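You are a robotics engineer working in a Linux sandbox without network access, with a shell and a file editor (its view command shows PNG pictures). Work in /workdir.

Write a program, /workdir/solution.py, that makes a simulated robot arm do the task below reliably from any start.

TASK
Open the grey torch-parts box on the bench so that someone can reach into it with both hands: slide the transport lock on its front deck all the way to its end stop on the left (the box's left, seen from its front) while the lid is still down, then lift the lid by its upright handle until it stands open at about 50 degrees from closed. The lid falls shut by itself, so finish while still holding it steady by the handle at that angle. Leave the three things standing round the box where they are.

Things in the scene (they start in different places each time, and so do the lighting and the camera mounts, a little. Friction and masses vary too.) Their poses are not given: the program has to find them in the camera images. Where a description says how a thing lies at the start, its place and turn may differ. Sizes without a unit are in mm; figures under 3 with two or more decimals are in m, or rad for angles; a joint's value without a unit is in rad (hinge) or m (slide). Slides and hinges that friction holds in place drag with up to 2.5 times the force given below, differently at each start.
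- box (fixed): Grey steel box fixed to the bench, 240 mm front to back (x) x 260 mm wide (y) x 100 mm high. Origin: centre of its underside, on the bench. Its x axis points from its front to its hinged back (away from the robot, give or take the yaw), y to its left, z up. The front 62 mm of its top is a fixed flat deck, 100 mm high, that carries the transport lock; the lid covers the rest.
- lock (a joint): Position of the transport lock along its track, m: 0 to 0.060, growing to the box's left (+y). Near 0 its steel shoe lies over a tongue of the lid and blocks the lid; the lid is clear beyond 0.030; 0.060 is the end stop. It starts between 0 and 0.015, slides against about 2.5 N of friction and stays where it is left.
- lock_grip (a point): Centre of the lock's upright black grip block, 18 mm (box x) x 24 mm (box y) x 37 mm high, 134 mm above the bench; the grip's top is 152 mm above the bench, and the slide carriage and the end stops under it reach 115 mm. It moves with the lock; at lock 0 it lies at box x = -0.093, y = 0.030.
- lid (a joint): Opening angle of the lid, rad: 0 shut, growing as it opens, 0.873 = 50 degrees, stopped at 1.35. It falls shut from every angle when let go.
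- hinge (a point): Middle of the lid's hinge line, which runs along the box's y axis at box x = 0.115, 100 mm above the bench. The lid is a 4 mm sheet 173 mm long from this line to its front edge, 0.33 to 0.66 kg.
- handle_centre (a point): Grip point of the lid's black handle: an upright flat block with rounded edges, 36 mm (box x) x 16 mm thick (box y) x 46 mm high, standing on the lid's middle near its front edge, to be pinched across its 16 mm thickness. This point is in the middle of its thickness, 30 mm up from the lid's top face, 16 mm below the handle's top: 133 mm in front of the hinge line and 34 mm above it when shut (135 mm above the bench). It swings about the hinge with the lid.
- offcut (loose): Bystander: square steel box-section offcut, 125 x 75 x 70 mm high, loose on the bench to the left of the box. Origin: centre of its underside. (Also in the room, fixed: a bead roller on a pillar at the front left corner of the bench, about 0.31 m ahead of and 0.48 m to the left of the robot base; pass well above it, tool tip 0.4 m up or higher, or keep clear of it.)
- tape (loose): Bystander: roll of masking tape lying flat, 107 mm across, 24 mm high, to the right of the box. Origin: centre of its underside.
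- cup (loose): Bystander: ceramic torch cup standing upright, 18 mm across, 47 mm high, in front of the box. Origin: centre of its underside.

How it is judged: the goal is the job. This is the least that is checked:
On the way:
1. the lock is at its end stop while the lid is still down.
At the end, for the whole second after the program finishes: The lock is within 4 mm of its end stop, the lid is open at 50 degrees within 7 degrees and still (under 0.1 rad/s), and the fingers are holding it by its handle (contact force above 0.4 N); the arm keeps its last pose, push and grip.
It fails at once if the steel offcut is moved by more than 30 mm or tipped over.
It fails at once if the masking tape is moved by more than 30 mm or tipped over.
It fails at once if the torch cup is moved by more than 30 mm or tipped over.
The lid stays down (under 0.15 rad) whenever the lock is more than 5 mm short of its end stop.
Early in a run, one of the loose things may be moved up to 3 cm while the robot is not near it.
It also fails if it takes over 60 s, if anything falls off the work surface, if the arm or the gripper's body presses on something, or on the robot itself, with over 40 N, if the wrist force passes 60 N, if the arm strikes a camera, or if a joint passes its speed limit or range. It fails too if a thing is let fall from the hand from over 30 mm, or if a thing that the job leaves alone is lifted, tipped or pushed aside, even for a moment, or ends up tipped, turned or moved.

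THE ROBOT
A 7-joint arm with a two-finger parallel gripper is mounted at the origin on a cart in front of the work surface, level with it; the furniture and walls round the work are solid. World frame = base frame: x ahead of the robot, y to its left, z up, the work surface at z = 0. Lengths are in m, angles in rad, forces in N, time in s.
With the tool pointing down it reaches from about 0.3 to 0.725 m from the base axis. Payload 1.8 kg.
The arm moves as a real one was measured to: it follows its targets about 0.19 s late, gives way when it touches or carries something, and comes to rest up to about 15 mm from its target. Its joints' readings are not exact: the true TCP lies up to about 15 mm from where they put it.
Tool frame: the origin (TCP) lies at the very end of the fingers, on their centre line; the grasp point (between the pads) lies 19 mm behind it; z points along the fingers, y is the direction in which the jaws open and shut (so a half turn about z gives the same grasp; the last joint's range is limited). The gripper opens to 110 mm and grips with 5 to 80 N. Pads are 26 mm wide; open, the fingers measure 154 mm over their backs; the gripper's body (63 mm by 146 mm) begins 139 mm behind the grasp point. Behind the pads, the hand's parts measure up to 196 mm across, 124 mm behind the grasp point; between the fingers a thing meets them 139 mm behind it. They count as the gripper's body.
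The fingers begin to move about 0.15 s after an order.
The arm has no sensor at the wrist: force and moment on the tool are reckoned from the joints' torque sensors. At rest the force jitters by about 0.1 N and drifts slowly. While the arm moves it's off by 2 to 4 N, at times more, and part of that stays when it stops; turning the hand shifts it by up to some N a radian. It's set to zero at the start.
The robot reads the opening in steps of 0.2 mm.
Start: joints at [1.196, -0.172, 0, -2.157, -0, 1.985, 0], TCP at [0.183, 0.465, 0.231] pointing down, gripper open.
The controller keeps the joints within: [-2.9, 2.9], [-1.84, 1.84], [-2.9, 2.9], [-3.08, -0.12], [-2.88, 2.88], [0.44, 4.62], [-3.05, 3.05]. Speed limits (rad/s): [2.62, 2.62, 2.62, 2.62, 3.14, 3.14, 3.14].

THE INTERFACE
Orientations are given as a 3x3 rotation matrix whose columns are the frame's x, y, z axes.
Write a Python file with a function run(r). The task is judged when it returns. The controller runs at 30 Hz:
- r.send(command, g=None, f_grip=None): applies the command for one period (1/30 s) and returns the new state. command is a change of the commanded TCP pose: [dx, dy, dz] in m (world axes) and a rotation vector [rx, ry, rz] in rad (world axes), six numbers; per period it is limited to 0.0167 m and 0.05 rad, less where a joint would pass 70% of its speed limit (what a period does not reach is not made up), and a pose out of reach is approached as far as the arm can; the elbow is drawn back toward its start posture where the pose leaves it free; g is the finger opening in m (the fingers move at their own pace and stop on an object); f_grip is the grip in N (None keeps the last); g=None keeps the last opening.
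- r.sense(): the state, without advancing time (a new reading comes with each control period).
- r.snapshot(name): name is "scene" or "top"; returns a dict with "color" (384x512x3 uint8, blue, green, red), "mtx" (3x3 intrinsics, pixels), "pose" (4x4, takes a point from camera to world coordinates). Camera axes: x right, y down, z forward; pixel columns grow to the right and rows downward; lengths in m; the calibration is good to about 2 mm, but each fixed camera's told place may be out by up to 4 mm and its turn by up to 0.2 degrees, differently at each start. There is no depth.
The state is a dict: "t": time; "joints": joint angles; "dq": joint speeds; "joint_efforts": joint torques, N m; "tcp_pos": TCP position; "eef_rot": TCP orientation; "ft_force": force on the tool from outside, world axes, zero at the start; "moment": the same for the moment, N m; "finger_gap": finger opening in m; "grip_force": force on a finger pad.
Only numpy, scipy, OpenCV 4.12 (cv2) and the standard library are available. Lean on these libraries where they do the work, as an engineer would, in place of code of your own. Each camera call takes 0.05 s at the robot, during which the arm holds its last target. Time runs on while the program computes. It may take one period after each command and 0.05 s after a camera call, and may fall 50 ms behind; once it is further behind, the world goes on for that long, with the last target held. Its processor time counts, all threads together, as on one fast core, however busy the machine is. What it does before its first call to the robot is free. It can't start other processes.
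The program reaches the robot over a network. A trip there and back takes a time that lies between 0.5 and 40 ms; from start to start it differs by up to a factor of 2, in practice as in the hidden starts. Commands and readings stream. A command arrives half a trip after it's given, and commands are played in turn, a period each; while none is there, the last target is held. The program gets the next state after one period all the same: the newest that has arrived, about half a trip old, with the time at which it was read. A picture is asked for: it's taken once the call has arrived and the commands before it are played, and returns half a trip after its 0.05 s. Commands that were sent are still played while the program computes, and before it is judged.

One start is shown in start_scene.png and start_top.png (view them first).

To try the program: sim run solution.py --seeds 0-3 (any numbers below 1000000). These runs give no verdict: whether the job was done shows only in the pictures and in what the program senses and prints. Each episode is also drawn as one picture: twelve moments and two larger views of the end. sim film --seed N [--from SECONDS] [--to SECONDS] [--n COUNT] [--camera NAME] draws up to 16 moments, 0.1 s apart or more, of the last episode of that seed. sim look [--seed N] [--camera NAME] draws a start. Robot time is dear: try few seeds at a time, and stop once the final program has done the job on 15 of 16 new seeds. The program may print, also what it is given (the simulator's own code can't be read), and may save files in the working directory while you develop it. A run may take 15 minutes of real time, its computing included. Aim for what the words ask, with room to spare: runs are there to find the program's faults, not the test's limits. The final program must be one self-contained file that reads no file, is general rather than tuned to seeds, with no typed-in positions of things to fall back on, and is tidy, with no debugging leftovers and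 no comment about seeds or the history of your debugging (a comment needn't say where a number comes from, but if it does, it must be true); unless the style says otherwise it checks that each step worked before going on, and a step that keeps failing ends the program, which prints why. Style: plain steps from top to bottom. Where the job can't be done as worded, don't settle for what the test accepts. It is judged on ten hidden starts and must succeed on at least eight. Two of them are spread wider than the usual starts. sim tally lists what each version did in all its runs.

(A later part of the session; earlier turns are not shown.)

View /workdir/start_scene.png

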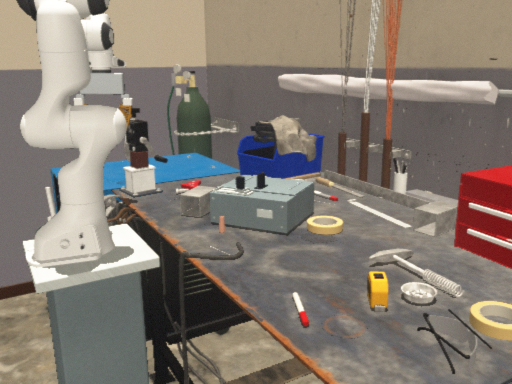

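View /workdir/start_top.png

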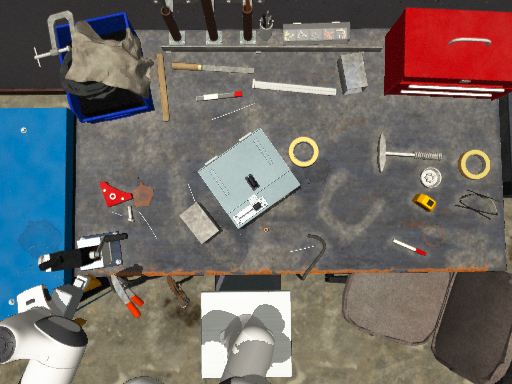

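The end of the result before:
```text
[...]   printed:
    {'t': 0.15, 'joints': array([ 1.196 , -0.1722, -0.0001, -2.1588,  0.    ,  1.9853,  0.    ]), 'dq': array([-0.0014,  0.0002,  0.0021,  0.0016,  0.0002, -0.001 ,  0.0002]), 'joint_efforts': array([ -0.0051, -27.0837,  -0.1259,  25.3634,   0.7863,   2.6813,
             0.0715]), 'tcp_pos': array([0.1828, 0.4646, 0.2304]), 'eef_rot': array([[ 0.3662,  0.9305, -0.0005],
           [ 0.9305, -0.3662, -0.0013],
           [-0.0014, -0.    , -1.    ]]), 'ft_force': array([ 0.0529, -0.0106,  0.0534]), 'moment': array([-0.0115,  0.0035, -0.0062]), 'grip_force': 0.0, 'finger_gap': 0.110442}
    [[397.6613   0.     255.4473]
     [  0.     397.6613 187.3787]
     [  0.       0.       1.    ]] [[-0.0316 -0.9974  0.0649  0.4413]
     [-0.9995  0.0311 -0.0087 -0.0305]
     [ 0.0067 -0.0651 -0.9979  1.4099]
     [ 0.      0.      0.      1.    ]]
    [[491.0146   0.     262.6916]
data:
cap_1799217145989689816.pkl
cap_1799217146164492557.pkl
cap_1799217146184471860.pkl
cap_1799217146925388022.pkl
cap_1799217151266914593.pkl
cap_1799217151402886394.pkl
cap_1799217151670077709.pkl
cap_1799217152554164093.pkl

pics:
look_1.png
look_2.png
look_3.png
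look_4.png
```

```bash
cd /workdir; cat > m.py <<'E'
import pickle,glob,cv2,numpy as np
D=[pickle.load(open(f,'rb')) for f in sorted(glob.glob('data/cap*'))]
def grid(L,n): return cv2.vconcat([cv2.hconcat(L[i:i+n]) for i in range(0,len(L),n)])
cv2.imwrite('z.png',grid([cv2.resize(d['top']['color'][90:290,150:350],None,fx=2.4,fy=2.4,interpolation=cv2.INTER_CUBIC) for d in D],4))
cv2.imwrite('z2.png',grid([cv2.resize(d['scene']['color'][130:280,160:360],None,fx=2.4,fy=2.4,interpolation=cv2.INTER_CUBIC) for d in D],4))
E
python3 m.py; ls pics
```

View /workdir/z.png

View /workdir/z2.png

```text
look_1.png
look_2.png
look_3.png
look_4.png
```

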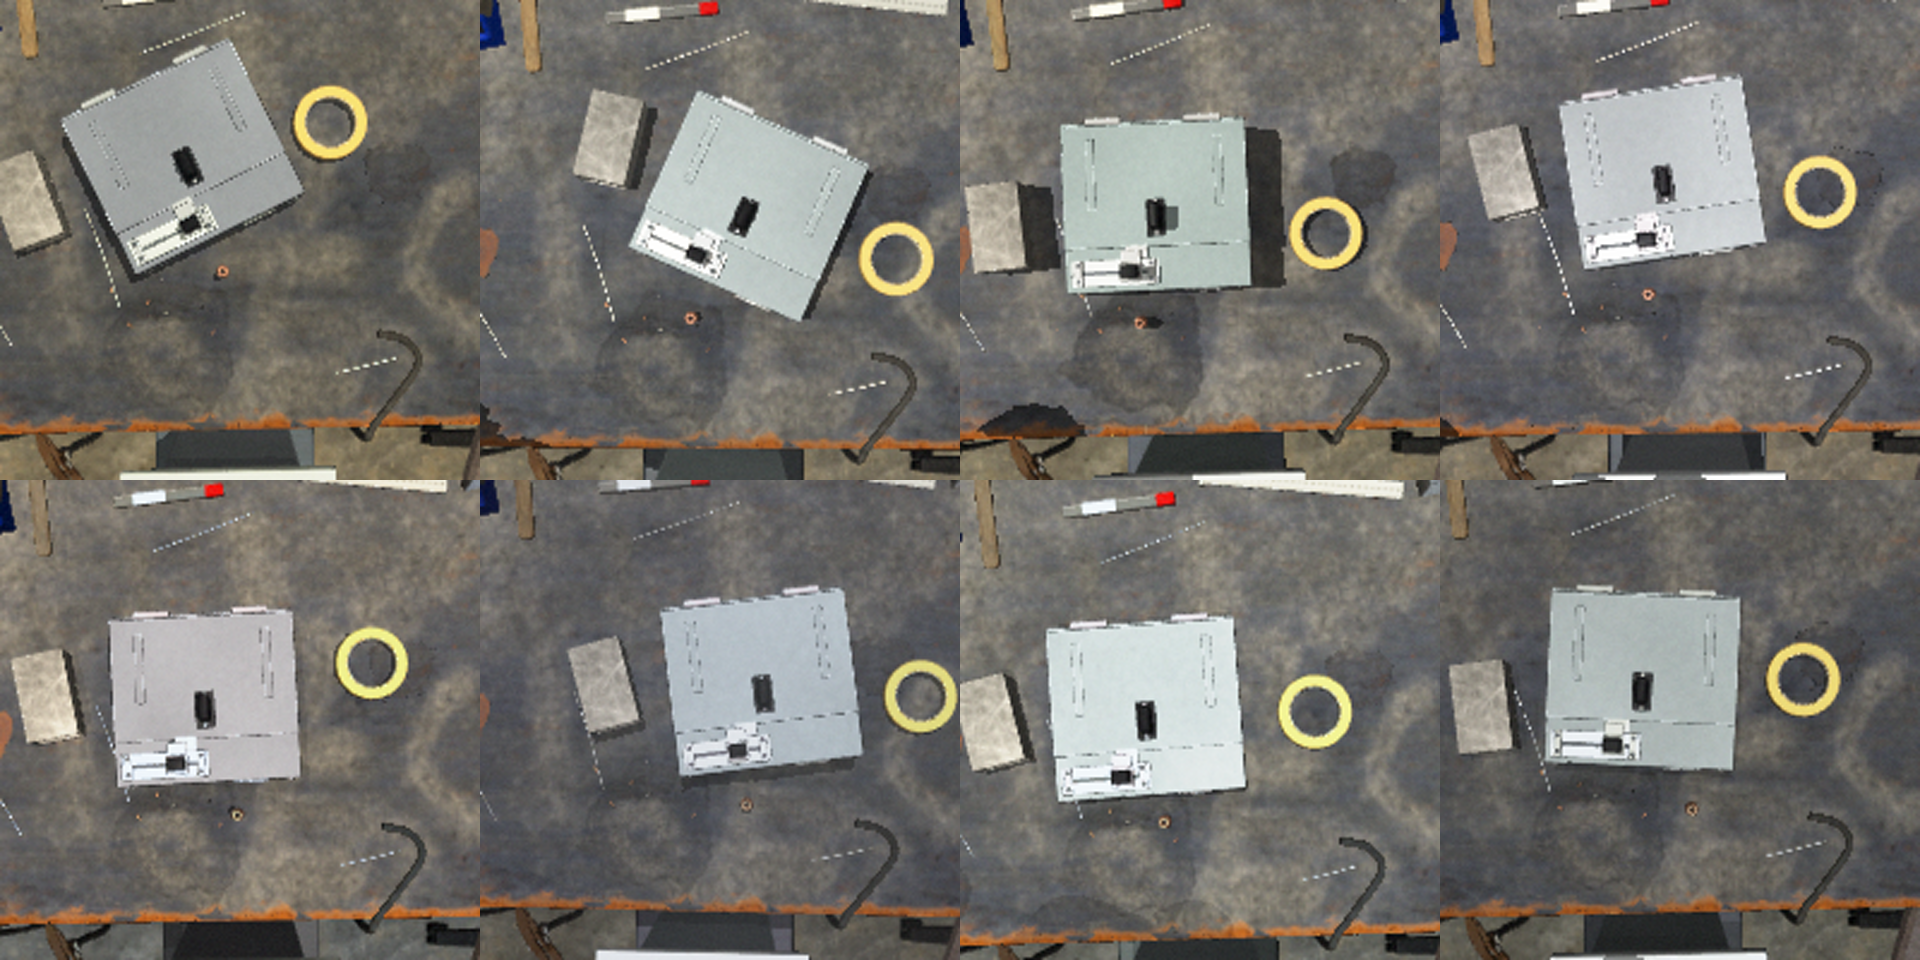

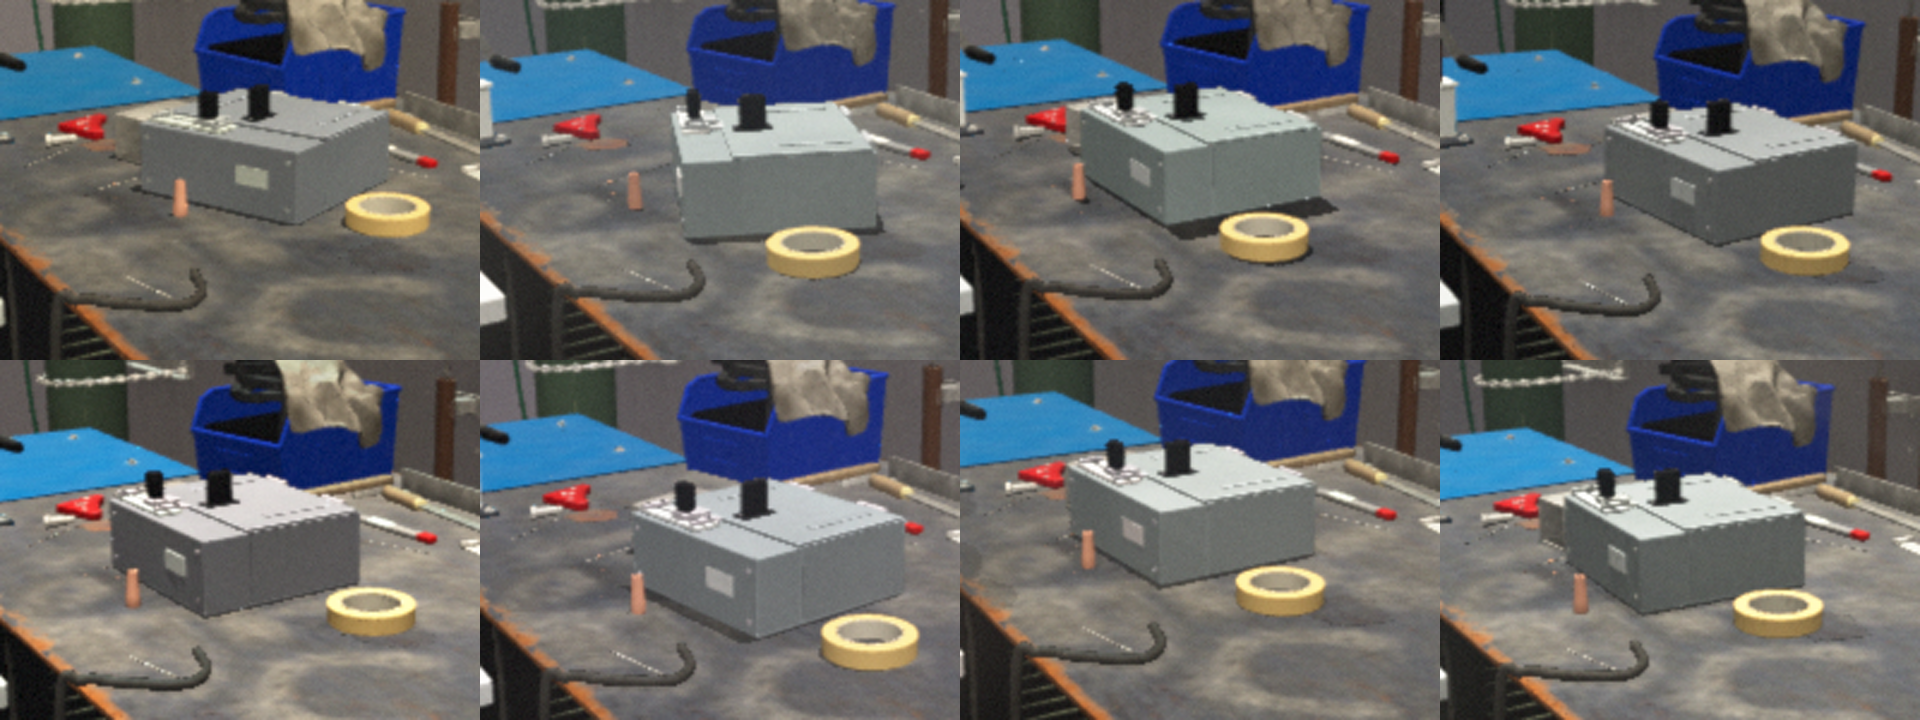

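```bash
cd /workdir; cat > vis.py <<'E'
import numpy as np, cv2
from scipy.spatial.transform import Rotation
from scipy.optimize import minimize
from scipy.ndimage import map_coordinates
def project(shot,P):
    c=(np.asarray(P)-shot['pose'][:3,3])@shot['pose'][:3,:3]
    u=c@shot['mtx'].T
    return u[...,:2]/u[...,2:]
def sample(shot,P):
    uv=project(shot,P).astype(np.float32)
    g=cv2.cvtColor(shot['color'],cv2.COLOR_BGR2GRAY).astype(np.float32)
    return cv2.remap(g,uv[...,0],uv[...,1],cv2.INTER_LINEAR,borderMode=cv2.BORDER_REPLICATE)
def grid(xs,ys,z):
    X,Y=np.meshgrid(xs,ys,indexing='ij'); return np.dstack([X,Y,np.full_like(X,z)])
def Rz(a): return Rotation.from_euler('z',a).as_matrix()
def pattern(P):
    x,y=P[...,0],P[...,1]
    def rect(x0,x1,y0,y1): return (x>x0)&(x<x1)&(y>y0)&(y<y1)
    t=rect(-.12,.12,-.13,.13).astype(np.float32)
    t[rect(-.113,-.073,0.0,.125)]=1.4
    t[rect(-.042,.006,-.012,.012)]=-.6
    t[rect(-.102,-.084,.025,.05)]=-.6
    return t
def find_box(shot):
    s=.004
    xs,ys=np.arange(.2,1.0,s),np.arange(-.5,.5,s)
    plan=sample(shot,grid(xs,ys,.102))
    k=np.arange(-45,46)*s; G=grid(k,k,0)
    best=(-1,)
    for yaw in np.radians(np.arange(-90,91,3)):
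        L=G@Rz(yaw)
        mask=((abs(L[...,0])<.14)&(abs(L[...,1])<.15)).astype(np.float32)
        m=cv2.matchTemplate(plan,pattern(L),cv2.TM_CCOEFF_NORMED,mask=mask)
        _,v,_,(j,i)=cv2.minMaxLoc(np.nan_to_num(m))
        if v>best[0]: best=(v,xs[i+45],ys[j+45],yaw)
    return best
def refine(shot,x,y,yaw):
    from scipy.optimize import least_squares
    d=np.arange(-.012,.0121,.001)
    pts=[];nor=[]
    for n,h,w in(((1,0),.12,.13),((-1,0),.12,.13),((0,1),.13,.12),((0,-1),.13,.12)):
        n=np.array([*n,0.]);t=np.array([-n[1],n[0],0])
        for u in np.linspace(-w+.015,w-.015,30): pts.append(n*h+t*u+[0,0,.102]);nor.append(n)
    pts,nor=np.array(pts),np.array(nor)
    W=(pts[:,None]+nor[:,None]*d[None,:,None])@Rz(yaw).T+[x,y,0]
    g=-np.gradient(cv2.GaussianBlur(sample(shot,W),(0,0),1.5,sigmaY=.01),axis=1)
    E=W[np.arange(len(W)),g.argmax(1)]
    def res(p): return (((E-[p[0],p[1],0])@Rz(p[2])-pts)*nor).sum(1)
    f=least_squares(res,[x,y,yaw],loss='soft_l1',f_scale=.001)
    return f.x,f.fun
if __name__=='__main__':
    import pickle,glob,time
    out=[]
    for f in sorted(glob.glob('data/cap*')):
        d=pickle.load(open(f,'rb'));t=time.process_time();b=find_box(d['top']);p,r=refine(d['top'],*b[1:])
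        print(np.round(b,3),np.round(p,4),np.round(np.median(r.reshape(4,-1),1)*1e3,1),np.median(abs(r)).round(4),round(time.process_time()-t,2))
        k=np.arange(.15,-.15,-.0007)
        im=sample(d['top'],grid(k,k,.102)@Rz(p[2]).T+[p[0],p[1],0]).astype(np.uint8);im=cv2.cvtColor(im,8)
        q=lambda x,y:(int((.15-y)/.0007),int((.15-x)/.0007))
        cv2.rectangle(im,q(.12,.13),q(-.12,-.13),(0,0,255));cv2.rectangle(im,q(0,.008),q(-.036,-.008),(0,0,255));cv2.rectangle(im,q(-.084,.102),q(-.102,.018),(0,0,255))
        out.append(im)
    cv2.imwrite('z.png',cv2.vconcat([cv2.hconcat(out[:4]),cv2.hconcat(out[4:8])]))
E
python3 vis.py
cat > kin.py <<'E'
import numpy as np
from scipy.spatial.transform import Rotation as Ro
from scipy.optimize import least_squares
a=[0,0,0,.0825,-.0825,0,.088];d=[.333,0,.316,0,.384,0,0];al=np.array([0,-1,1,1,-1,1,1])*np.pi/2
def fk(q,L):
    T=np.eye(4)
    for i in range(7):
        c,s,ca,sa=np.cos(q[i]),np.sin(q[i]),np.cos(al[i]),np.sin(al[i])
        T=T@np.array([[c,-s,0,a[i]],[s*ca,c*ca,-sa,-sa*d[i]],[s*sa,c*sa,ca,ca*d[i]],[0,0,0,1]])
    return T[:3,3]+T[:3,2]*L,T[:3,:3]
q0=np.array([1.196,-.172,0,-2.157,0,1.985,0])
p,R=fk(q0,0);L=p[2]-.231
lo=[-2.9,-1.84,-2.9,-3.08,-2.88,.44,-3.05];hi=[2.9,1.84,2.9,-.12,2.88,4.62,3.05]
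def ik(p,R):
    qs=q0.copy();qs[0]=0
    f=lambda q:np.r_[fk(q,L)[0]-p,.3*Ro.from_matrix(fk(q,L)[1]@R.T).as_rotvec(),.003*(q-qs)]
    s=least_squares(f,qs,bounds=(lo,hi));return s.x,np.linalg.norm(s.fun[:6])
if __name__=='__main__':
  print(p,R,L)
  np.set_printoptions(precision=2,suppress=True)
  for bx,yaw in((.48,0),(.48,.6),(.56,0),(.56,.6),(.64,0),(.64,.6),(.68,0)):
    for t0 in(-25,-35,-45):
        o=[]
        for th in(0,50):
            B=Ro.from_euler('z',yaw).as_matrix()
            Rl=Ro.from_euler('y',th,degrees=True).as_matrix()
            R=B@Ro.from_euler('y',th+t0,degrees=True).as_matrix()@np.diag([1,-1,-1])
            p=np.array([bx,0,0])+B@(np.array([.115,0,.1])+Rl@[-.133,0,.034])+.019*R[:,2]
            q,e=ik(p,R);o+=[q,round(e,3)]
        print(bx,yaw,t0,*o)
E
python3 kin.py
```

View /workdir/z.png

```text
[0.85  0.604 0.056 0.419] [0.6018 0.0582 0.4328] [-1.2 -0.  -0.5 -0.4] 0.001 0.41
[ 0.9    0.564 -0.04  -0.419] [ 0.5615 -0.0396 -0.413 ] [-0.7 -0.2 -0.1 -0.1] 0.0007 0.36
[0.834 0.548 0.048 0.   ] [0.5492 0.0489 0.0151] [-1.  -0.2 -0.3 -0.2] 0.0006 0.36
[0.903 0.592 0.012 0.157] [0.5905 0.0127 0.1362] [-0.7 -0.3 -0.5 -0.4] 0.001 0.36
[0.864 0.54  0.036 0.052] [0.5373 0.0345 0.0308] [-0.8 -0.1 -1.  -0.6] 0.0013 0.36
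[ 0.87   0.548 -0.08   0.157] [ 0.5488 -0.0792  0.1399] [-0.4 -0.1 -0.5 -0.5] 0.0009 0.36
[0.907 0.54  0.052 0.052] [0.5397 0.0523 0.0439] [-1.7 -0.4 -0.8 -0.8] 0.0011 0.36
[ 0.905  0.548  0.016 -0.052] [ 0.5484  0.0151 -0.0593] [-1.4 -0.5 -0.6 -0.5] 0.0011 0.37
[0.18301556 0.46522517 0.57943589] [[ 3.66083002e-01  9.30582203e-01  1.76379893e-16]
 [ 9.30582203e-01 -3.66083002e-01  6.50228052e-17]
 [ 1.15124256e-16  1.20657644e-16 -1.00000000e+00]] 0.34843588713968776
0.48 0 -25 [ 0.   -0.41 -0.   -2.92 -0.    2.94  0.  ] 0.0 [-0.    0.42  0.   -1.44 -0.    1.42  0.  ] 0.0
0.48 0 -35 [-0.   -0.41 -0.   -3.07 -0.    3.27  0.  ] 0.0 [-0.    0.21  0.   -1.72 -0.    1.67  0.  ] 0.0
0.48 0 -45 [ 1.3  -0.52 -1.06 -3.08  0.84  3.88 -0.81] 0.001 [ 0.    0.03 -0.   -1.97  0.    1.92 -0.  ] 0.0
0.48 0.6 -25 [ 0.36 -0.4  -0.52 -2.8   0.28  2.76 -1.  ] 0.0 [ 0.11  0.33  0.07 -1.58 -0.2   1.51 -0.39] 0.0
0.48 0.6 -35 [ 0.67 -0.59 -1.01 -2.92 -0.03  2.96 -0.93] 0.0 [ 0.06  0.15  0.07 -1.81 -0.13  1.73 -0.43] 0.0
0.48 0.6 -45 [ 0.77 -0.75 -1.33 -2.99 -0.25  3.12 -0.96] 0.0 [ 0.04 -0.    0.04 -2.02 -0.05  1.94 -0.5 ] 0.0
0.56 0 -25 [-0.   -0.16  0.   -2.67  0.    2.95 -0.  ] 0.0 [ 0.    0.83 -0.   -0.77  0.    1.16 -0.  ] 0.001
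0.56 0 -35 [-0.   -0.15 -0.   -2.82 -0.    3.28  0.  ] 0.0 [ 0.    0.5  -0.   -1.3   0.    1.54 -0.  ] 0.0
0.56 0 -45 [ 0.   -0.05 -0.   -2.93  0.    3.66 -0.  ] 0.0 [-0.    0.28  0.   -1.64 -0.    1.83  0.  ] 0.0
0.56 0.6 -25 [ 0.07 -0.11 -0.16 -2.53  0.62  2.69 -1.23] 0.0 [ 0.14  0.64  0.03 -1.09 -0.2   1.34 -0.44] 0.0
0.56 0.6 -35 [ 0.06 -0.12 -0.17 -2.58  1.1   2.73 -1.69] 0.0 [ 0.07  0.42  0.06 -1.43 -0.14  1.61 -0.45] 0.0
0.56 0.6 -45 [-0.07 -0.12 -0.11 -2.61  1.51  2.63 -2.12] 0.0 [ 0.01  0.24  0.07 -1.7  -0.06  1.86 -0.5 ] 0.0
0.64 0 -25 [-0.    0.05  0.   -2.42 -0.    2.9   0.  ] 0.0 [-0.    1.    0.   -0.47 -0.    1.15  0.  ] 0.047
0.64 0 -35 [ 0.    0.05 -0.   -2.57  0.    3.23 -0.  ] 0.0 [-0.    0.98  0.   -0.49 -0.    1.23  0.  ] 0.009
0.64 0 -45 [-0.    0.11  0.   -2.68  0.    3.58 -0.  ] 0.0 [ 0.    0.59 -0.   -1.17  0.    1.67 -0.  ] 0.0
0.64 0.6 -25 [-0.15  0.11  0.06 -2.27  0.59  2.65 -1.17] 0.0 [ 0.21  1.01 -0.2  -0.47 -0.05  1.16 -0.55] 0.027
0.64 0.6 -35 [-0.13  0.09  0.03 -2.34  1.05  2.7  -1.61] 0.0 [ 0.1   0.83  0.01 -0.76 -0.13  1.36 -0.5 ] 0.001
0.64 0.6 -45 [-0.1   0.09 -0.05 -2.37  1.48  2.63 -2.04] 0.0 [ 0.02  0.53  0.07 -1.27 -0.08  1.72 -0.51] 0.0
0.68 0 -25 [-0.    0.15  0.   -2.28 -0.    2.87  0.  ] 0.0 [-0.    1.01  0.   -0.47 -0.    1.22  0.  ] 0.072
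0.68 0 -35 [-0.    0.14  0.   -2.44 -0.    3.19  0.  ] 0.0 [-0.    1.    0.   -0.47 -0.    1.29  0.  ] 0.034
0.68 0 -45 [-0.    0.2   0.   -2.55  0.    3.53 -0.  ] 0.0 [-0.    0.84  0.   -0.74 -0.    1.5   0.  ] 0.001
```

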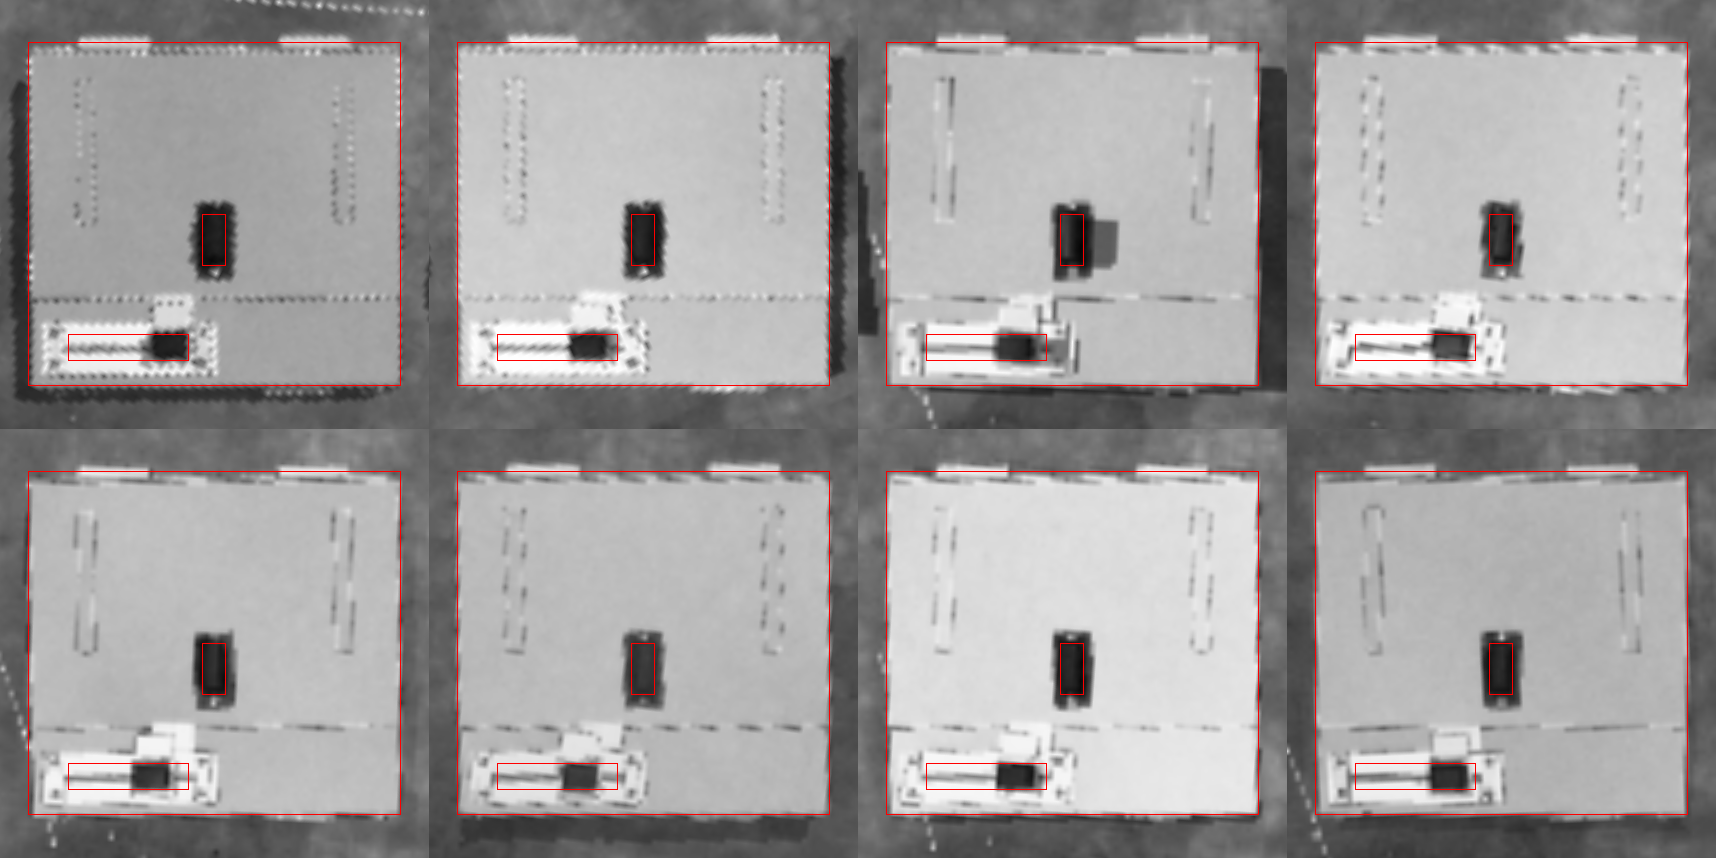

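```bash
cd /workdir; sed '/^if __name__/,$d' vis.py > exp1.py; cat >> exp1.py <<'E'
import pickle
class Arm:
    def __init__(s,r):
        s.r=r;s.s=r.sense();s.p=s.s['tcp_pos'].copy();s.R=s.s['eef_rot'].copy();s.log=[];s.tag=''
    def step(s,p,R,g=None,f=None):
        s.s=s.r.send(np.r_[p-s.p,Rotation.from_matrix(R@s.R.T).as_rotvec()],g,f);s.p=p.copy();s.R=R
        s.log.append((s.tag,s.p,s.R,s.s))
    def move(s,p,R=None,v=.25,g=None):
        R=s.R if R is None else R
        p0,R0=s.p,s.R;w=Rotation.from_matrix(R@R0.T).as_rotvec()
        n=int(30*max(np.linalg.norm(p-p0)/v,np.linalg.norm(w)/.7,.3)*1.57)
        for i in range(1,n+1):
            u=.5-.5*np.cos(np.pi*i/n);s.step(p0+u*(p-p0),Rotation.from_rotvec(u*w).as_matrix()@R0,g)
    def wait(s,t,g=None,f=None):
        for i in range(int(t*30)):s.step(s.p,s.R,g,f)
    def touch(s,d,v,L,th):
        f0=s.s['ft_force']
        for i in range(int(L/v*30)):
            s.step(s.p+d*v/30,s.R)
            if -(s.s['ft_force']-f0)@d>th:break
def run(r):
    sh=r.snapshot('top');(x,y,yaw),_=refine(sh,*find_box(sh)[1:]);B=Rz(yaw);W=lambda *p:B@p+[x,y,0]
    a=Arm(r);D=B@np.diag([1.,-1,-1])
    a.tag='up';a.move(np.r_[a.p[:2],.43],g=0.0)
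    a.tag='swing';a.move(W(-.06,-.055,.43),D)
    a.tag='down';a.move(W(-.06,-.055,.15));a.wait(1)
    a.tag='tz';a.touch(np.array([0,0,-1.]),.025,.09,12);a.wait(.7)
    a.tag='back';a.move(W(-.06,-.055,.14));a.move(W(-.175,-.055,.14));a.move(W(-.175,-.055,.085));a.wait(.7)
    a.tag='tx';a.touch(B[:,0],.025,.09,12);a.wait(.7);s1=r.snapshot('scene')
    a.tag='back';a.move(W(-.175,-.055,.085));a.move(W(-.175,-.055,.19));a.move(W(-.018,0,.19),g=.08);a.move(W(-.018,0,.125));a.wait(.7)
    a.tag='pinch';a.wait(2,0.,20);s2=r.snapshot('scene')
    a.tag='wig';p=a.p.copy();a.move(p+.012*B[:,1],v=.015);a.move(p-.012*B[:,1],v=.015);a.move(p,v=.015)
    pickle.dump((x,y,yaw,a.log,s1,s2),open('/workdir/data/e1.pkl','wb'))
E
sim run exp1.py --seeds 0; cat > p1.py <<'E'
import pickle,numpy as np,sys
from vis import *
np.set_printoptions(precision=1,suppress=True,floatmode='fixed',linewidth=200)
x,y,yaw,log,*_=pickle.load(open(sys.argv[1],'rb'));B=Rz(yaw);o=np.array([x,y,0])
for i,(tag,p,R,s) in enumerate(log):
    if i%(4 if tag in('tz','tx','pinch','wig') else 10)==0: print(tag,'%.2f'%s['t'],(p-o)@B*1e3,(s['tcp_pos']-o)@B*1e3,s['ft_force']@B,np.degrees(Rotation.from_matrix(s['eef_rot']@R.T).as_rotvec())@B,'%.1f %.1f'%(s['finger_gap']*1e3,s['grip_force']))
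E
python3 p1.py data/e1.pkl
```

```text
seed 0: ran (29.48 s, 0.38 s of it while the program computed)
  peaks (forces smoothed over 0.04 s; joint_speed as a share of its limit): {'wrist_N': 14.76, 'joint_speed': 0.29}
seed 0 drawn, picture: /workdir/pics/film_9_0.png
1 run
up 0.48 [-549.2  309.8  230.8] [-549.2  309.8  230.4] [ 0.1 -0.1 -0.1] [-0.0  0.0  0.0] 110.4 0.0
up 0.82 [-549.2  309.8  270.9] [-549.2  310.7  232.3] [-0.1 -0.1 -1.2] [0.1 0.0 0.0] 51.4 0.0
up 1.15 [-549.2  309.8  351.2] [-549.3  311.9  285.9] [ 0.2  0.3 -1.7] [0.2 0.0 0.0] 0.5 0.0
up 1.48 [-549.2  309.8  417.3] [-549.2  308.7  373.2] [-0.4  0.4 -0.4] [1.0 0.0 0.0] 0.5 0.0
swing 1.82 [-547.7  308.7  430.0] [-549.0  305.9  425.4] [ 0.1  0.4 -0.4] [1.3 0.0 0.3] 0.5 0.0
swing 2.15 [-531.2  296.4  430.0] [-545.1  307.0  425.4] [-1.1  1.3 -2.0] [0.6 0.1 2.9] 0.5 0.0
swing 2.48 [-497.6  271.3  430.0] [-521.9  299.2  427.3] [-0.9  1.0 -1.6] [0.2 0.3 5.4] 0.5 0.0
swing 2.82 [-449.4  235.4  430.0] [-482.4  271.9  430.2] [ 0.3  0.6 -0.6] [0.1 0.6 7.1] 0.5 0.0
swing 3.15 [-390.3  191.4  430.0] [-427.8  231.9  431.1] [ 2.3  0.4 -1.3] [0.2 0.5 8.4] 0.5 0.0
swing 3.48 [-324.8  142.5  430.0] [-364.1  184.0  430.9] [1.7 0.6 0.1] [0.3 0.5 9.2] 0.5 0.0
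swing 3.82 [-257.7   92.4  430.0] [-296.8  132.1  430.1] [ 5.3 -0.8 -0.5] [0.5 0.4 9.3] 0.5 0.0
swing 4.15 [-194.1   45.0  430.0] [-234.5   77.2  427.5] [ 5.8 -0.7 -0.2] [0.5 0.5 8.9] 0.5 0.0
swing 4.48 [-138.9    3.9  430.0] [-182.3   26.4  424.8] [ 6.5 -2.5 -0.5] [0.6 0.8 7.9] 0.5 0.0
swing 4.82 [-96.2 -28.0 430.0] [-130.9  -13.2  424.1] [ 7.2 -4.0 -0.8] [0.1 0.4 6.3] 0.5 0.0
swing 5.15 [-69.2 -48.1 430.0] [-92.2 -44.3 424.1] [ 7.1 -5.4 -0.7] [-0.9  0.1  4.3] 0.5 0.0
swing 5.48 [-60.0 -55.0 430.0] [-69.8 -59.7 424.0] [ 7.9 -5.6 -0.5] [-0.9  0.2  2.0] 0.5 0.0
down 5.82 [-60.0 -55.0 405.2] [-63.9 -61.9 422.7] [ 7.5 -5.6 -0.1] [-1.0  0.3  1.0] 0.5 0.0
down 6.15 [-60.0 -55.0 339.6] [-56.1 -59.8 388.5] [ 8.1 -4.8  0.3] [-1.3  0.2  0.9] 0.5 0.0
down 6.48 [-60.0 -55.0 256.5] [-52.1 -59.4 310.3] [ 8.2 -5.3  0.4] [-1.6  0.7  0.8] 0.5 0.0
down 6.82 [-60.0 -55.0 185.2] [-58.0 -59.8 228.9] [ 7.1 -5.5 -1.0] [-1.3  0.6  0.8] 0.5 0.0
down 7.15 [-60.0 -55.0 151.0] [-62.2 -59.9 167.8] [ 7.3 -5.4 -0.3] [-1.2  0.6  0.5] 0.5 0.0
down 7.48 [-60.0 -55.0 150.0] [-62.7 -60.0 148.4] [ 8.5 -5.5 -0.9] [-1.2  0.6  0.2] 0.5 0.0
down 7.82 [-60.0 -55.0 150.0] [-62.0 -59.8 148.8] [ 8.6 -5.1 -0.8] [-1.2  0.5  0.1] 0.5 0.0
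down 8.15 [-60.0 -55.0 150.0] [-62.0 -59.7 149.0] [ 8.6 -5.0 -0.7] [-1.2  0.4 -0.0] 0.5 0.0
tz 8.35 [-60.0 -55.0 146.7] [-62.0 -59.7 149.1] [ 8.6 -5.3 -0.6] [-1.2  0.4 -0.1] 0.5 0.0
tz 8.48 [-60.0 -55.0 143.3] [-61.7 -59.5 148.9] [ 8.8 -5.2 -0.5] [-1.2  0.4 -0.1] 0.5 0.0
tz 8.62 [-60.0 -55.0 140.0] [-61.9 -59.5 147.2] [ 8.7 -5.5 -0.4] [-1.1  0.3 -0.2] 0.5 0.0
tz 8.75 [-60.0 -55.0 136.7] [-62.2 -59.5 144.1] [ 8.7 -5.1 -0.5] [-1.1  0.3 -0.2] 0.5 0.0
tz 8.88 [-60.0 -55.0 133.3] [-62.4 -59.5 140.4] [ 8.5 -5.1 -0.4] [-1.1  0.3 -0.2] 0.5 0.0
tz 9.02 [-60.0 -55.0 130.0] [-62.4 -59.5 136.8] [ 8.3 -5.7 -0.2] [-1.2  0.3 -0.3] 0.5 0.0
tz 9.15 [-60.0 -55.0 126.7] [-62.3 -59.5 133.5] [ 8.2 -5.8 -0.2] [-1.2  0.3 -0.3] 0.5 0.0
tz 9.28 [-60.0 -55.0 123.3] [-62.3 -59.5 130.2] [ 8.2 -5.9  0.4] [-1.2  0.3 -0.3] 0.5 0.0
tz 9.42 [-60.0 -55.0 120.0] [-62.3 -59.4 126.9] [ 8.3 -5.9 -0.1] [-1.2  0.3 -0.4] 0.5 0.0
tz 9.55 [-60.0 -55.0 116.7] [-62.3 -59.4 123.6] [ 8.4 -5.9 -0.1] [-1.2  0.3 -0.4] 0.5 0.0
tz 9.68 [-60.0 -55.0 113.3] [-62.3 -59.4 120.3] [ 8.5 -6.4  0.0] [-1.2  0.3 -0.4] 0.5 0.0
tz 9.82 [-60.0 -55.0 110.0] [-62.3 -59.3 116.9] [ 8.7 -6.4  0.1] [-1.2  0.3 -0.4] 0.5 0.0
tz 9.95 [-60.0 -55.0 106.7] [-62.3 -59.3 113.6] [ 8.7 -6.7  0.8] [-1.2  0.3 -0.5] 0.5 0.0
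tz 10.08 [-60.0 -55.0 103.3] [-62.3 -59.3 110.3] [ 8.3 -6.4  0.5] [-1.2  0.3 -0.5] 0.5 0.0
tz 10.22 [-60.0 -55.0 100.0] [-61.9 -59.1 108.1] [ 7.5 -6.7  4.4] [-1.2  0.3 -0.5] 0.5 2.1
tz 10.35 [-60.0 -55.0  96.7] [-61.8 -59.1 107.9] [ 7.2 -6.9  5.3] [-1.1  0.2 -0.5] 0.5 2.4
tz 10.48 [-60.0 -55.0  93.3] [-61.8 -59.1 107.4] [ 6.0 -6.4  6.0] [-1.1  0.2 -0.5] 0.5 3.5
tz 10.62 [-60.0 -55.0  90.8] [-64.0 -58.8 104.4] [ 2.3 -7.7 12.0] [-1.0  0.3 -0.5] 0.5 6.9
tz 10.75 [-60.0 -55.0  90.8] [-64.1 -58.9 104.4] [ 4.2 -7.3 11.0] [-1.0  0.3 -0.5] 0.5 6.2
tz 10.88 [-60.0 -55.0  90.8] [-64.1 -58.9 104.4] [ 4.4 -7.2 11.2] [-1.1  0.3 -0.5] 0.5 6.4
tz 11.02 [-60.0 -55.0  90.8] [-64.1 -58.9 104.4] [ 4.5 -7.2 10.8] [-1.1  0.3 -0.5] 0.5 6.3
tz 11.15 [-60.0 -55.0  90.8] [-64.1 -58.9 104.4] [ 4.4 -7.2 10.6] [-1.1  0.3 -0.5] 0.5 6.3
tz 11.28 [-60.0 -55.0  90.8] [-64.1 -58.9 104.4] [ 4.5 -7.3 10.6] [-1.1  0.3 -0.5] 0.5 6.2
back 11.48 [-60.0 -55.0 109.9] [-64.1 -58.9 104.4] [ 4.4 -7.2 10.4] [-1.1  0.3 -0.5] 0.5 6.2
back 11.82 [-62.6 -55.0 140.0] [-61.5 -58.2 114.9] [ 8.5 -5.9 -1.5] [-1.0  0.0 -0.5] 0.5 0.0
back 12.15 [-130.3  -55.0  140.0] [-68.4 -56.0 135.3] [11.4 -5.5 -0.4] [-0.8 -0.4 -0.1] 0.5 0.0
back 12.48 [-175.0  -55.0  139.3] [-139.5  -54.8  133.4] [ 8.4 -4.8 -0.5] [-0.9  0.7  1.0] 0.5 0.0
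back 12.82 [-175.0  -55.0   91.0] [-172.1  -59.6  128.4] [ 8.6 -4.4  1.0] [-0.8  0.1  1.1] 0.5 0.0
back 13.15 [-175.0  -55.0   85.0] [-179.0  -61.7   86.2] [ 8.8 -5.4 -0.9] [-0.9  0.5  1.1] 0.5 0.0
back 13.48 [-175.0  -55.0   85.0] [-178.1  -61.2   82.8] [ 7.9 -5.8  0.1] [-0.9  0.6  1.0] 0.5 0.0
tx 13.68 [-173.3  -55.0   85.0] [-178.0  -61.2   82.8] [ 8.0 -5.8  0.2] [-0.9  0.5  1.0] 0.5 0.0
tx 13.82 [-170.0  -55.0   85.0] [-177.8  -61.1   82.9] [ 8.0 -5.9  0.1] [-0.9  0.5  1.0] 0.5 0.0
tx 13.95 [-166.7  -55.0   85.0] [-176.9  -60.8   83.1] [ 7.3 -5.9  0.1] [-0.8  0.4  1.0] 0.5 0.0
tx 14.08 [-163.3  -55.0   85.0] [-175.4  -60.4   83.8] [ 7.2 -5.7  0.0] [-0.8  0.2  1.0] 0.5 0.0
tx 14.22 [-160.0  -55.0   85.0] [-172.8  -59.9   84.6] [ 7.1 -5.8 -0.0] [-0.7  0.1  0.9] 0.5 0.0
tx 14.35 [-156.7  -55.0   85.0] [-169.7  -59.4   84.9] [ 7.1 -5.8 -0.1] [-0.6  0.1  0.8] 0.5 0.0
tx 14.48 [-153.3  -55.0   85.0] [-166.5  -59.0   84.9] [ 7.3 -6.1  0.0] [-0.6  0.1  0.7] 0.5 0.0
tx 14.62 [-150.0  -55.0   85.0] [-163.4  -58.5   84.8] [ 7.4 -6.3 -0.3] [-0.6  0.1  0.5] 0.5 0.0
tx 14.75 [-146.7  -55.0   85.0] [-160.3  -58.0   84.7] [ 7.3 -6.2 -0.6] [-0.5  0.2  0.4] 0.5 0.0
tx 14.88 [-143.3  -55.0   85.0] [-157.1  -57.5   84.7] [ 7.6 -6.2 -0.6] [-0.5  0.2  0.3] 0.5 0.0
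tx 15.02 [-140.0  -55.0   85.0] [-153.9  -57.0   84.8] [ 7.4 -6.1 -0.7] [-0.5  0.2  0.2] 0.5 0.0
tx 15.15 [-136.7  -55.0   85.0] [-150.8  -56.6   84.8] [ 7.0 -6.4 -0.4] [-0.4  0.2  0.1] 0.5 0.0
tx 15.28 [-133.3  -55.0   85.0] [-147.6  -56.3   84.8] [ 7.5 -6.4 -0.2] [-0.4  0.2 -0.0] 0.5 0.0
tx 15.42 [-130.0  -55.0   85.0] [-144.3  -56.1   84.8] [ 7.2 -6.7 -0.4] [-0.4  0.2 -0.1] 0.5 0.0
tx 15.55 [-126.7  -55.0   85.0] [-141.0  -55.9   84.8] [ 7.4 -7.0 -0.8] [-0.4  0.2 -0.3] 0.5 0.0
tx 15.68 [-123.3  -55.0   85.0] [-137.7  -55.7   84.8] [ 8.1 -6.1 -0.7] [-0.4  0.2 -0.4] 0.5 0.0
tx 15.82 [-120.0  -55.0   85.0] [-134.4  -55.5   84.8] [ 7.8 -6.0 -0.8] [-0.4  0.2 -0.5] 0.5 0.0
tx 15.95 [-116.7  -55.0   85.0] [-131.0  -55.4   84.8] [ 7.4 -5.5 -0.8] [-0.4  0.2 -0.6] 0.5 0.0
tx 16.08 [-113.3  -55.0   85.0] [-127.6  -55.3   84.8] [ 7.5 -5.5 -0.7] [-0.4  0.2 -0.6] 0.5 0.0
tx 16.22 [-110.0  -55.0   85.0] [-126.7  -55.4   83.7] [ 4.5 -5.6  0.8] [-0.4  0.3 -0.5] 0.5 1.5
tx 16.35 [-106.7  -55.0   85.0] [-126.6  -55.4   82.6] [ 1.8 -5.8  2.4] [-0.5  0.5 -0.5] 0.5 2.8
tx 16.48 [-103.3  -55.0   85.0] [-126.6  -55.4   81.8] [ 0.8 -5.7  2.8] [-0.5  0.6 -0.4] 0.5 3.4
tx 16.62 [-100.0  -55.0   85.0] [-126.5  -55.5   81.7] [-0.6 -5.6  3.6] [-0.6  0.9 -0.3] 0.5 4.1
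tx 16.75 [-96.7 -55.0  85.0] [-126.5  -55.6   81.7] [-2.2 -5.3  4.0] [-0.7  1.2 -0.2] 0.5 4.8
tx 16.88 [-93.3 -55.0  85.0] [-126.5  -55.7   81.8] [-3.1 -5.2  4.5] [-0.9  1.6 -0.2] 0.5 5.4
tx 17.02 [-90.8 -55.0  85.0] [-126.5  -55.9   81.8] [-4.4 -5.2  5.1] [-1.0  1.9 -0.1] 0.5 6.1
tx 17.15 [-90.8 -55.0  85.0] [-126.5  -56.0   81.9] [-5.5 -5.2  5.9] [-1.1  2.2 -0.0] 0.5 6.6
tx 17.28 [-90.8 -55.0  85.0] [-126.5  -56.0   81.9] [-5.5 -5.0  5.9] [-1.1  2.4 -0.0] 0.5 6.6
tx 17.42 [-90.8 -55.0  85.0] [-126.6  -56.0   81.9] [-5.5 -5.2  5.7] [-1.2  2.5 -0.0] 0.5 6.6
tx 17.55 [-90.8 -55.0  85.0] [-126.6  -56.0   81.9] [-5.4 -5.1  5.7] [-1.1  2.5 -0.0] 0.5 6.6
tx 17.68 [-90.8 -55.0  85.0] [-126.6  -56.1   81.9] [-5.6 -5.1  5.6] [-1.1  2.5 -0.0] 0.5 6.6
back 17.90 [-104.8  -55.0   85.0] [-126.6  -56.0   81.9] [-5.5 -5.1  5.7] [-1.1  2.5 -0.0] 0.5 6.6
back 18.23 [-174.1  -55.0   85.0] [-133.9  -56.4   79.0] [ 9.8 -6.3 -1.1] [-1.0  1.9  0.3] 0.5 0.0
back 18.57 [-175.0  -55.0  133.2] [-170.2  -58.9   84.9] [ 8.0 -5.8 -1.5] [-1.0  0.9  1.0] 0.5 0.0
back 18.90 [-175.0  -55.0  190.0] [-169.6  -59.5  149.2] [ 9.6 -5.7 -0.9] [-0.9 -0.0  0.9] 0.5 0.0
back 19.23 [-138.0  -42.0  190.0] [-165.2  -58.2  189.9] [ 7.5 -5.4 -0.4] [-0.4 -1.4  0.8] 46.0 0.0
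back 19.57 [-61.9 -15.4 190.0] [-125.9  -42.9  194.3] [ 7.8 -4.9  0.1] [-0.4 -1.2  0.9] 79.9 0.0
back 19.90 [-18.4  -0.1 190.0] [-52.6 -14.9 192.3] [ 8.2 -5.3  0.1] [-0.2 -1.0  0.9] 80.1 0.0
back 20.23 [-18.0   0.0 143.4] [-21.8  -3.8 179.0] [ 7.5 -5.4  0.6] [-0.3 -0.3  0.9] 80.1 0.0
back 20.57 [-18.0   0.0 125.0] [-21.3  -3.2 130.0] [ 9.0 -5.2 -1.8] [-0.6  0.6  0.9] 80.1 0.0
back 20.90 [-18.0   0.0 125.0] [-20.8  -3.0 120.1] [ 8.7 -5.1 -0.5] [-0.6  0.8  0.9] 80.1 0.0
pinch 21.23 [-18.0   0.0 125.0] [-20.6  -3.0 120.2] [ 8.7 -5.0 -0.4] [-0.6  0.7  0.9] 80.1 0.0
pinch 21.37 [-18.0   0.0 125.0] [-20.5  -3.0 120.2] [ 8.5 -5.0 -0.5] [-0.6  0.7  0.9] 60.2 0.0
pinch 21.50 [-18.0   0.0 125.0] [-20.5  -3.3 120.1] [ 7.5 -5.6  0.3] [-0.6  0.7  0.9] 14.9 20.0
pinch 21.63 [-18.0   0.0 125.0] [-20.5  -3.4 120.1] [ 7.5 -5.3 -0.0] [-0.6  0.7  0.9] 14.9 20.0
pinch 21.77 [-18.0   0.0 125.0] [-20.5  -3.4 120.2] [ 7.5 -5.0  0.1] [-0.6  0.7  0.9] 14.9 20.0
pinch 21.90 [-18.0   0.0 125.0] [-20.5  -3.4 120.1] [ 7.4 -5.1  0.0] [-0.6  0.7  0.9] 14.9 20.0
pinch 22.03 [-18.0   0.0 125.0] [-20.5  -3.4 120.1] [ 7.6 -5.1  0.2] [-0.6  0.7  0.9] 14.9 20.0
pinch 22.17 [-18.0   0.0 125.0] [-20.5  -3.4 120.1] [ 7.5 -5.2  0.1] [-0.6  0.7  0.9] 14.9 20.0
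pinch 22.30 [-18.0   0.0 125.0] [-20.5  -3.4 120.1] [ 7.4 -5.1  0.1] [-0.6  0.7  0.9] 14.9 20.0
pinch 22.43 [-18.0   0.0 125.0] [-20.5  -3.4 120.1] [ 7.6 -5.0  0.2] [-0.6  0.7  0.9] 14.9 20.0
pinch 22.57 [-18.0   0.0 125.0] [-20.4  -3.4 120.2] [ 7.6 -5.2  0.1] [-0.6  0.7  0.9] 14.9 20.0
pinch 22.70 [-18.0   0.0 125.0] [-20.5  -3.4 120.1] [ 7.5 -5.1 -0.0] [-0.6  0.7  0.9] 14.9 20.0
pinch 22.83 [-18.0   0.0 125.0] [-20.4  -3.4 120.2] [ 7.5 -5.0  0.2] [-0.6  0.7  0.9] 14.9 20.0
pinch 22.97 [-18.0   0.0 125.0] [-20.4  -3.4 120.2] [ 7.5 -5.2  0.0] [-0.6  0.7  0.9] 14.9 20.0
pinch 23.10 [-18.0   0.0 125.0] [-20.5  -3.4 120.2] [ 7.5 -5.1  0.1] [-0.6  0.7  0.9] 14.9 20.0
wig 23.32 [-18.0   0.3 125.0] [-20.5  -3.4 120.2] [ 7.5 -5.1  0.1] [-0.6  0.7  0.9] 14.9 20.0
wig 23.45 [-18.0   1.3 125.0] [-20.5  -3.4 120.2] [ 7.5 -5.1  0.1] [-0.6  0.7  0.9] 14.9 20.0
wig 23.58 [-18.0   2.9 125.0] [-20.5  -3.4 120.2] [ 7.7 -5.5  0.0] [-0.6  0.7  0.9] 14.9 20.0
wig 23.72 [-18.0   4.7 125.0] [-20.5  -3.3 120.2] [ 7.8 -6.1  0.1] [-0.6  0.7  0.9] 14.9 20.0
wig 23.85 [-18.0   6.8 125.0] [-20.5  -3.2 120.1] [ 8.2 -7.0  0.0] [-0.6  0.7  0.9] 14.9 20.0
wig 23.98 [-18.0   8.7 125.0] [-20.5  -3.1 120.2] [ 8.4 -8.0  0.0] [-0.6  0.7  0.8] 14.9 20.0
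wig 24.12 [-18.0  10.3 125.0] [-20.6  -3.1 120.1] [ 8.8 -8.7  0.0] [-0.6  0.7  0.8] 14.9 20.0
wig 24.25 [-18.0  11.5 125.0] [-20.6  -3.1 120.1] [ 9.2 -9.4  0.0] [-0.6  0.7  0.7] 14.9 20.0
wig 24.38 [-18.0  12.0 125.0] [-20.6  -3.0 120.1] [  9.4 -10.0  -0.1] [-0.6  0.7  0.7] 14.9 20.0
wig 24.52 [-18.0  11.9 125.0] [-20.6  -3.0 120.2] [  9.4 -10.1   0.1] [-0.6  0.7  0.7] 14.9 20.0
wig 24.65 [-18.0  11.5 125.0] [-20.6  -3.0 120.2] [  9.3 -10.1   0.0] [-0.6  0.7  0.7] 14.9 20.0
wig 24.78 [-18.0  10.7 125.0] [-20.6  -3.0 120.1] [ 9.2 -9.9  0.0] [-0.6  0.7  0.7] 14.9 20.0
wig 24.92 [-18.0   9.7 125.0] [-20.6  -3.0 120.1] [ 9.1 -9.5  0.0] [-0.6  0.7  0.7] 14.9 20.0
wig 25.05 [-18.0   8.4 125.0] [-20.6  -3.1 120.1] [ 9.1 -9.1  0.0] [-0.6  0.7  0.6] 14.9 20.0
wig 25.18 [-18.0   6.8 125.0] [-20.6  -3.1 120.2] [ 8.8 -8.6  0.0] [-0.6  0.7  0.6] 14.9 20.0
wig 25.32 [-18.0   5.1 125.0] [-20.5  -3.2 120.1] [ 8.6 -7.9 -0.0] [-0.6  0.7  0.6] 14.9 20.0
wig 25.45 [-18.0   3.2 125.0] [-20.5  -3.2 120.1] [ 8.4 -7.2  0.1] [-0.6  0.7  0.6] 14.9 20.0
wig 25.58 [-18.0   1.3 125.0] [-20.5  -3.3 120.1] [ 8.2 -6.4 -0.0] [-0.6  0.7  0.6] 14.9 20.0
wig 25.72 [-18.0  -0.8 125.0] [-20.5  -3.4 120.1] [ 7.6 -5.6  0.0] [-0.6  0.7  0.6] 14.9 20.0
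wig 25.85 [-18.0  -2.7 125.0] [-20.4  -3.4 120.2] [ 7.5 -4.9  0.1] [-0.6  0.7  0.6] 14.9 20.0
wig 25.98 [-18.0  -4.7 125.0] [-20.4  -3.5 120.1] [ 7.2 -4.1  0.2] [-0.6  0.7  0.6] 14.9 20.0
wig 26.12 [-18.0  -6.4 125.0] [-20.4  -3.5 120.2] [ 6.9 -3.4  0.1] [-0.6  0.7  0.6] 14.9 20.0
wig 26.25 [-18.0  -8.0 125.0] [-20.4  -3.6 120.2] [ 6.8 -2.7  0.1] [-0.6  0.7  0.6] 14.9 20.0
wig 26.38 [-18.0  -9.4 125.0] [-20.4  -3.6 120.2] [ 6.5 -2.4 -0.2] [-0.6  0.7  0.6] 14.9 20.0
wig 26.52 [-18.0 -10.5 125.0] [-20.4  -3.6 120.2] [ 6.3 -1.9 -0.2] [-0.6  0.7  0.5] 14.9 20.0
wig 26.65 [-18.0 -11.3 125.0] [-20.3  -3.7 120.2] [ 6.3 -1.8 -0.3] [-0.6  0.7  0.5] 14.9 20.0
wig 26.78 [-18.0 -11.8 125.0] [-20.4  -3.7 120.2] [ 6.6 -1.6 -0.4] [-0.5  0.8  0.4] 14.9 20.0
wig 26.92 [-18.0 -12.0 125.0] [-20.4  -3.7 120.2] [ 6.5 -1.5 -0.5] [-0.5  0.8  0.4] 14.9 20.0
wig 27.05 [-18.0 -11.7 125.0] [-20.4  -3.7 120.2] [ 6.4 -1.4 -0.5] [-0.5  0.8  0.4] 14.9 20.0
wig 27.18 [-18.0 -10.7 125.0] [-20.4  -3.7 120.2] [ 6.5 -1.4 -0.5] [-0.5  0.8  0.4] 14.9 20.0
wig 27.32 [-18.0  -9.1 125.0] [-20.4  -3.7 120.2] [ 6.5 -1.5 -0.5] [-0.5  0.8  0.4] 14.9 20.0
wig 27.45 [-18.0  -7.3 125.0] [-20.4  -3.6 120.2] [ 6.6 -1.9 -0.5] [-0.5  0.8  0.4] 14.9 20.0
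wig 27.58 [-18.0  -5.2 125.0] [-20.4  -3.6 120.2] [ 7.0 -2.6 -0.4] [-0.5  0.8  0.4] 14.9 20.0
wig 27.72 [-18.0  -3.3 125.0] [-20.4  -3.5 120.1] [ 7.2 -3.4 -0.5] [-0.5  0.8  0.4] 14.9 20.0
wig 27.85 [-18.0  -1.7 125.0] [-20.5  -3.5 120.1] [ 7.3 -4.2 -0.5] [-0.5  0.8  0.4] 14.9 20.0
wig 27.98 [-18.0  -0.5 125.0] [-20.5  -3.4 120.1] [ 7.5 -4.9 -0.5] [-0.5  0.8  0.4] 14.9 20.0
wig 28.12 [-18.0  -0.0 125.0] [-20.5  -3.4 120.1] [ 7.7 -5.3 -0.4] [-0.5  0.8  0.4] 14.9 20.0
```

View /workdir/pics/film_9_0.png

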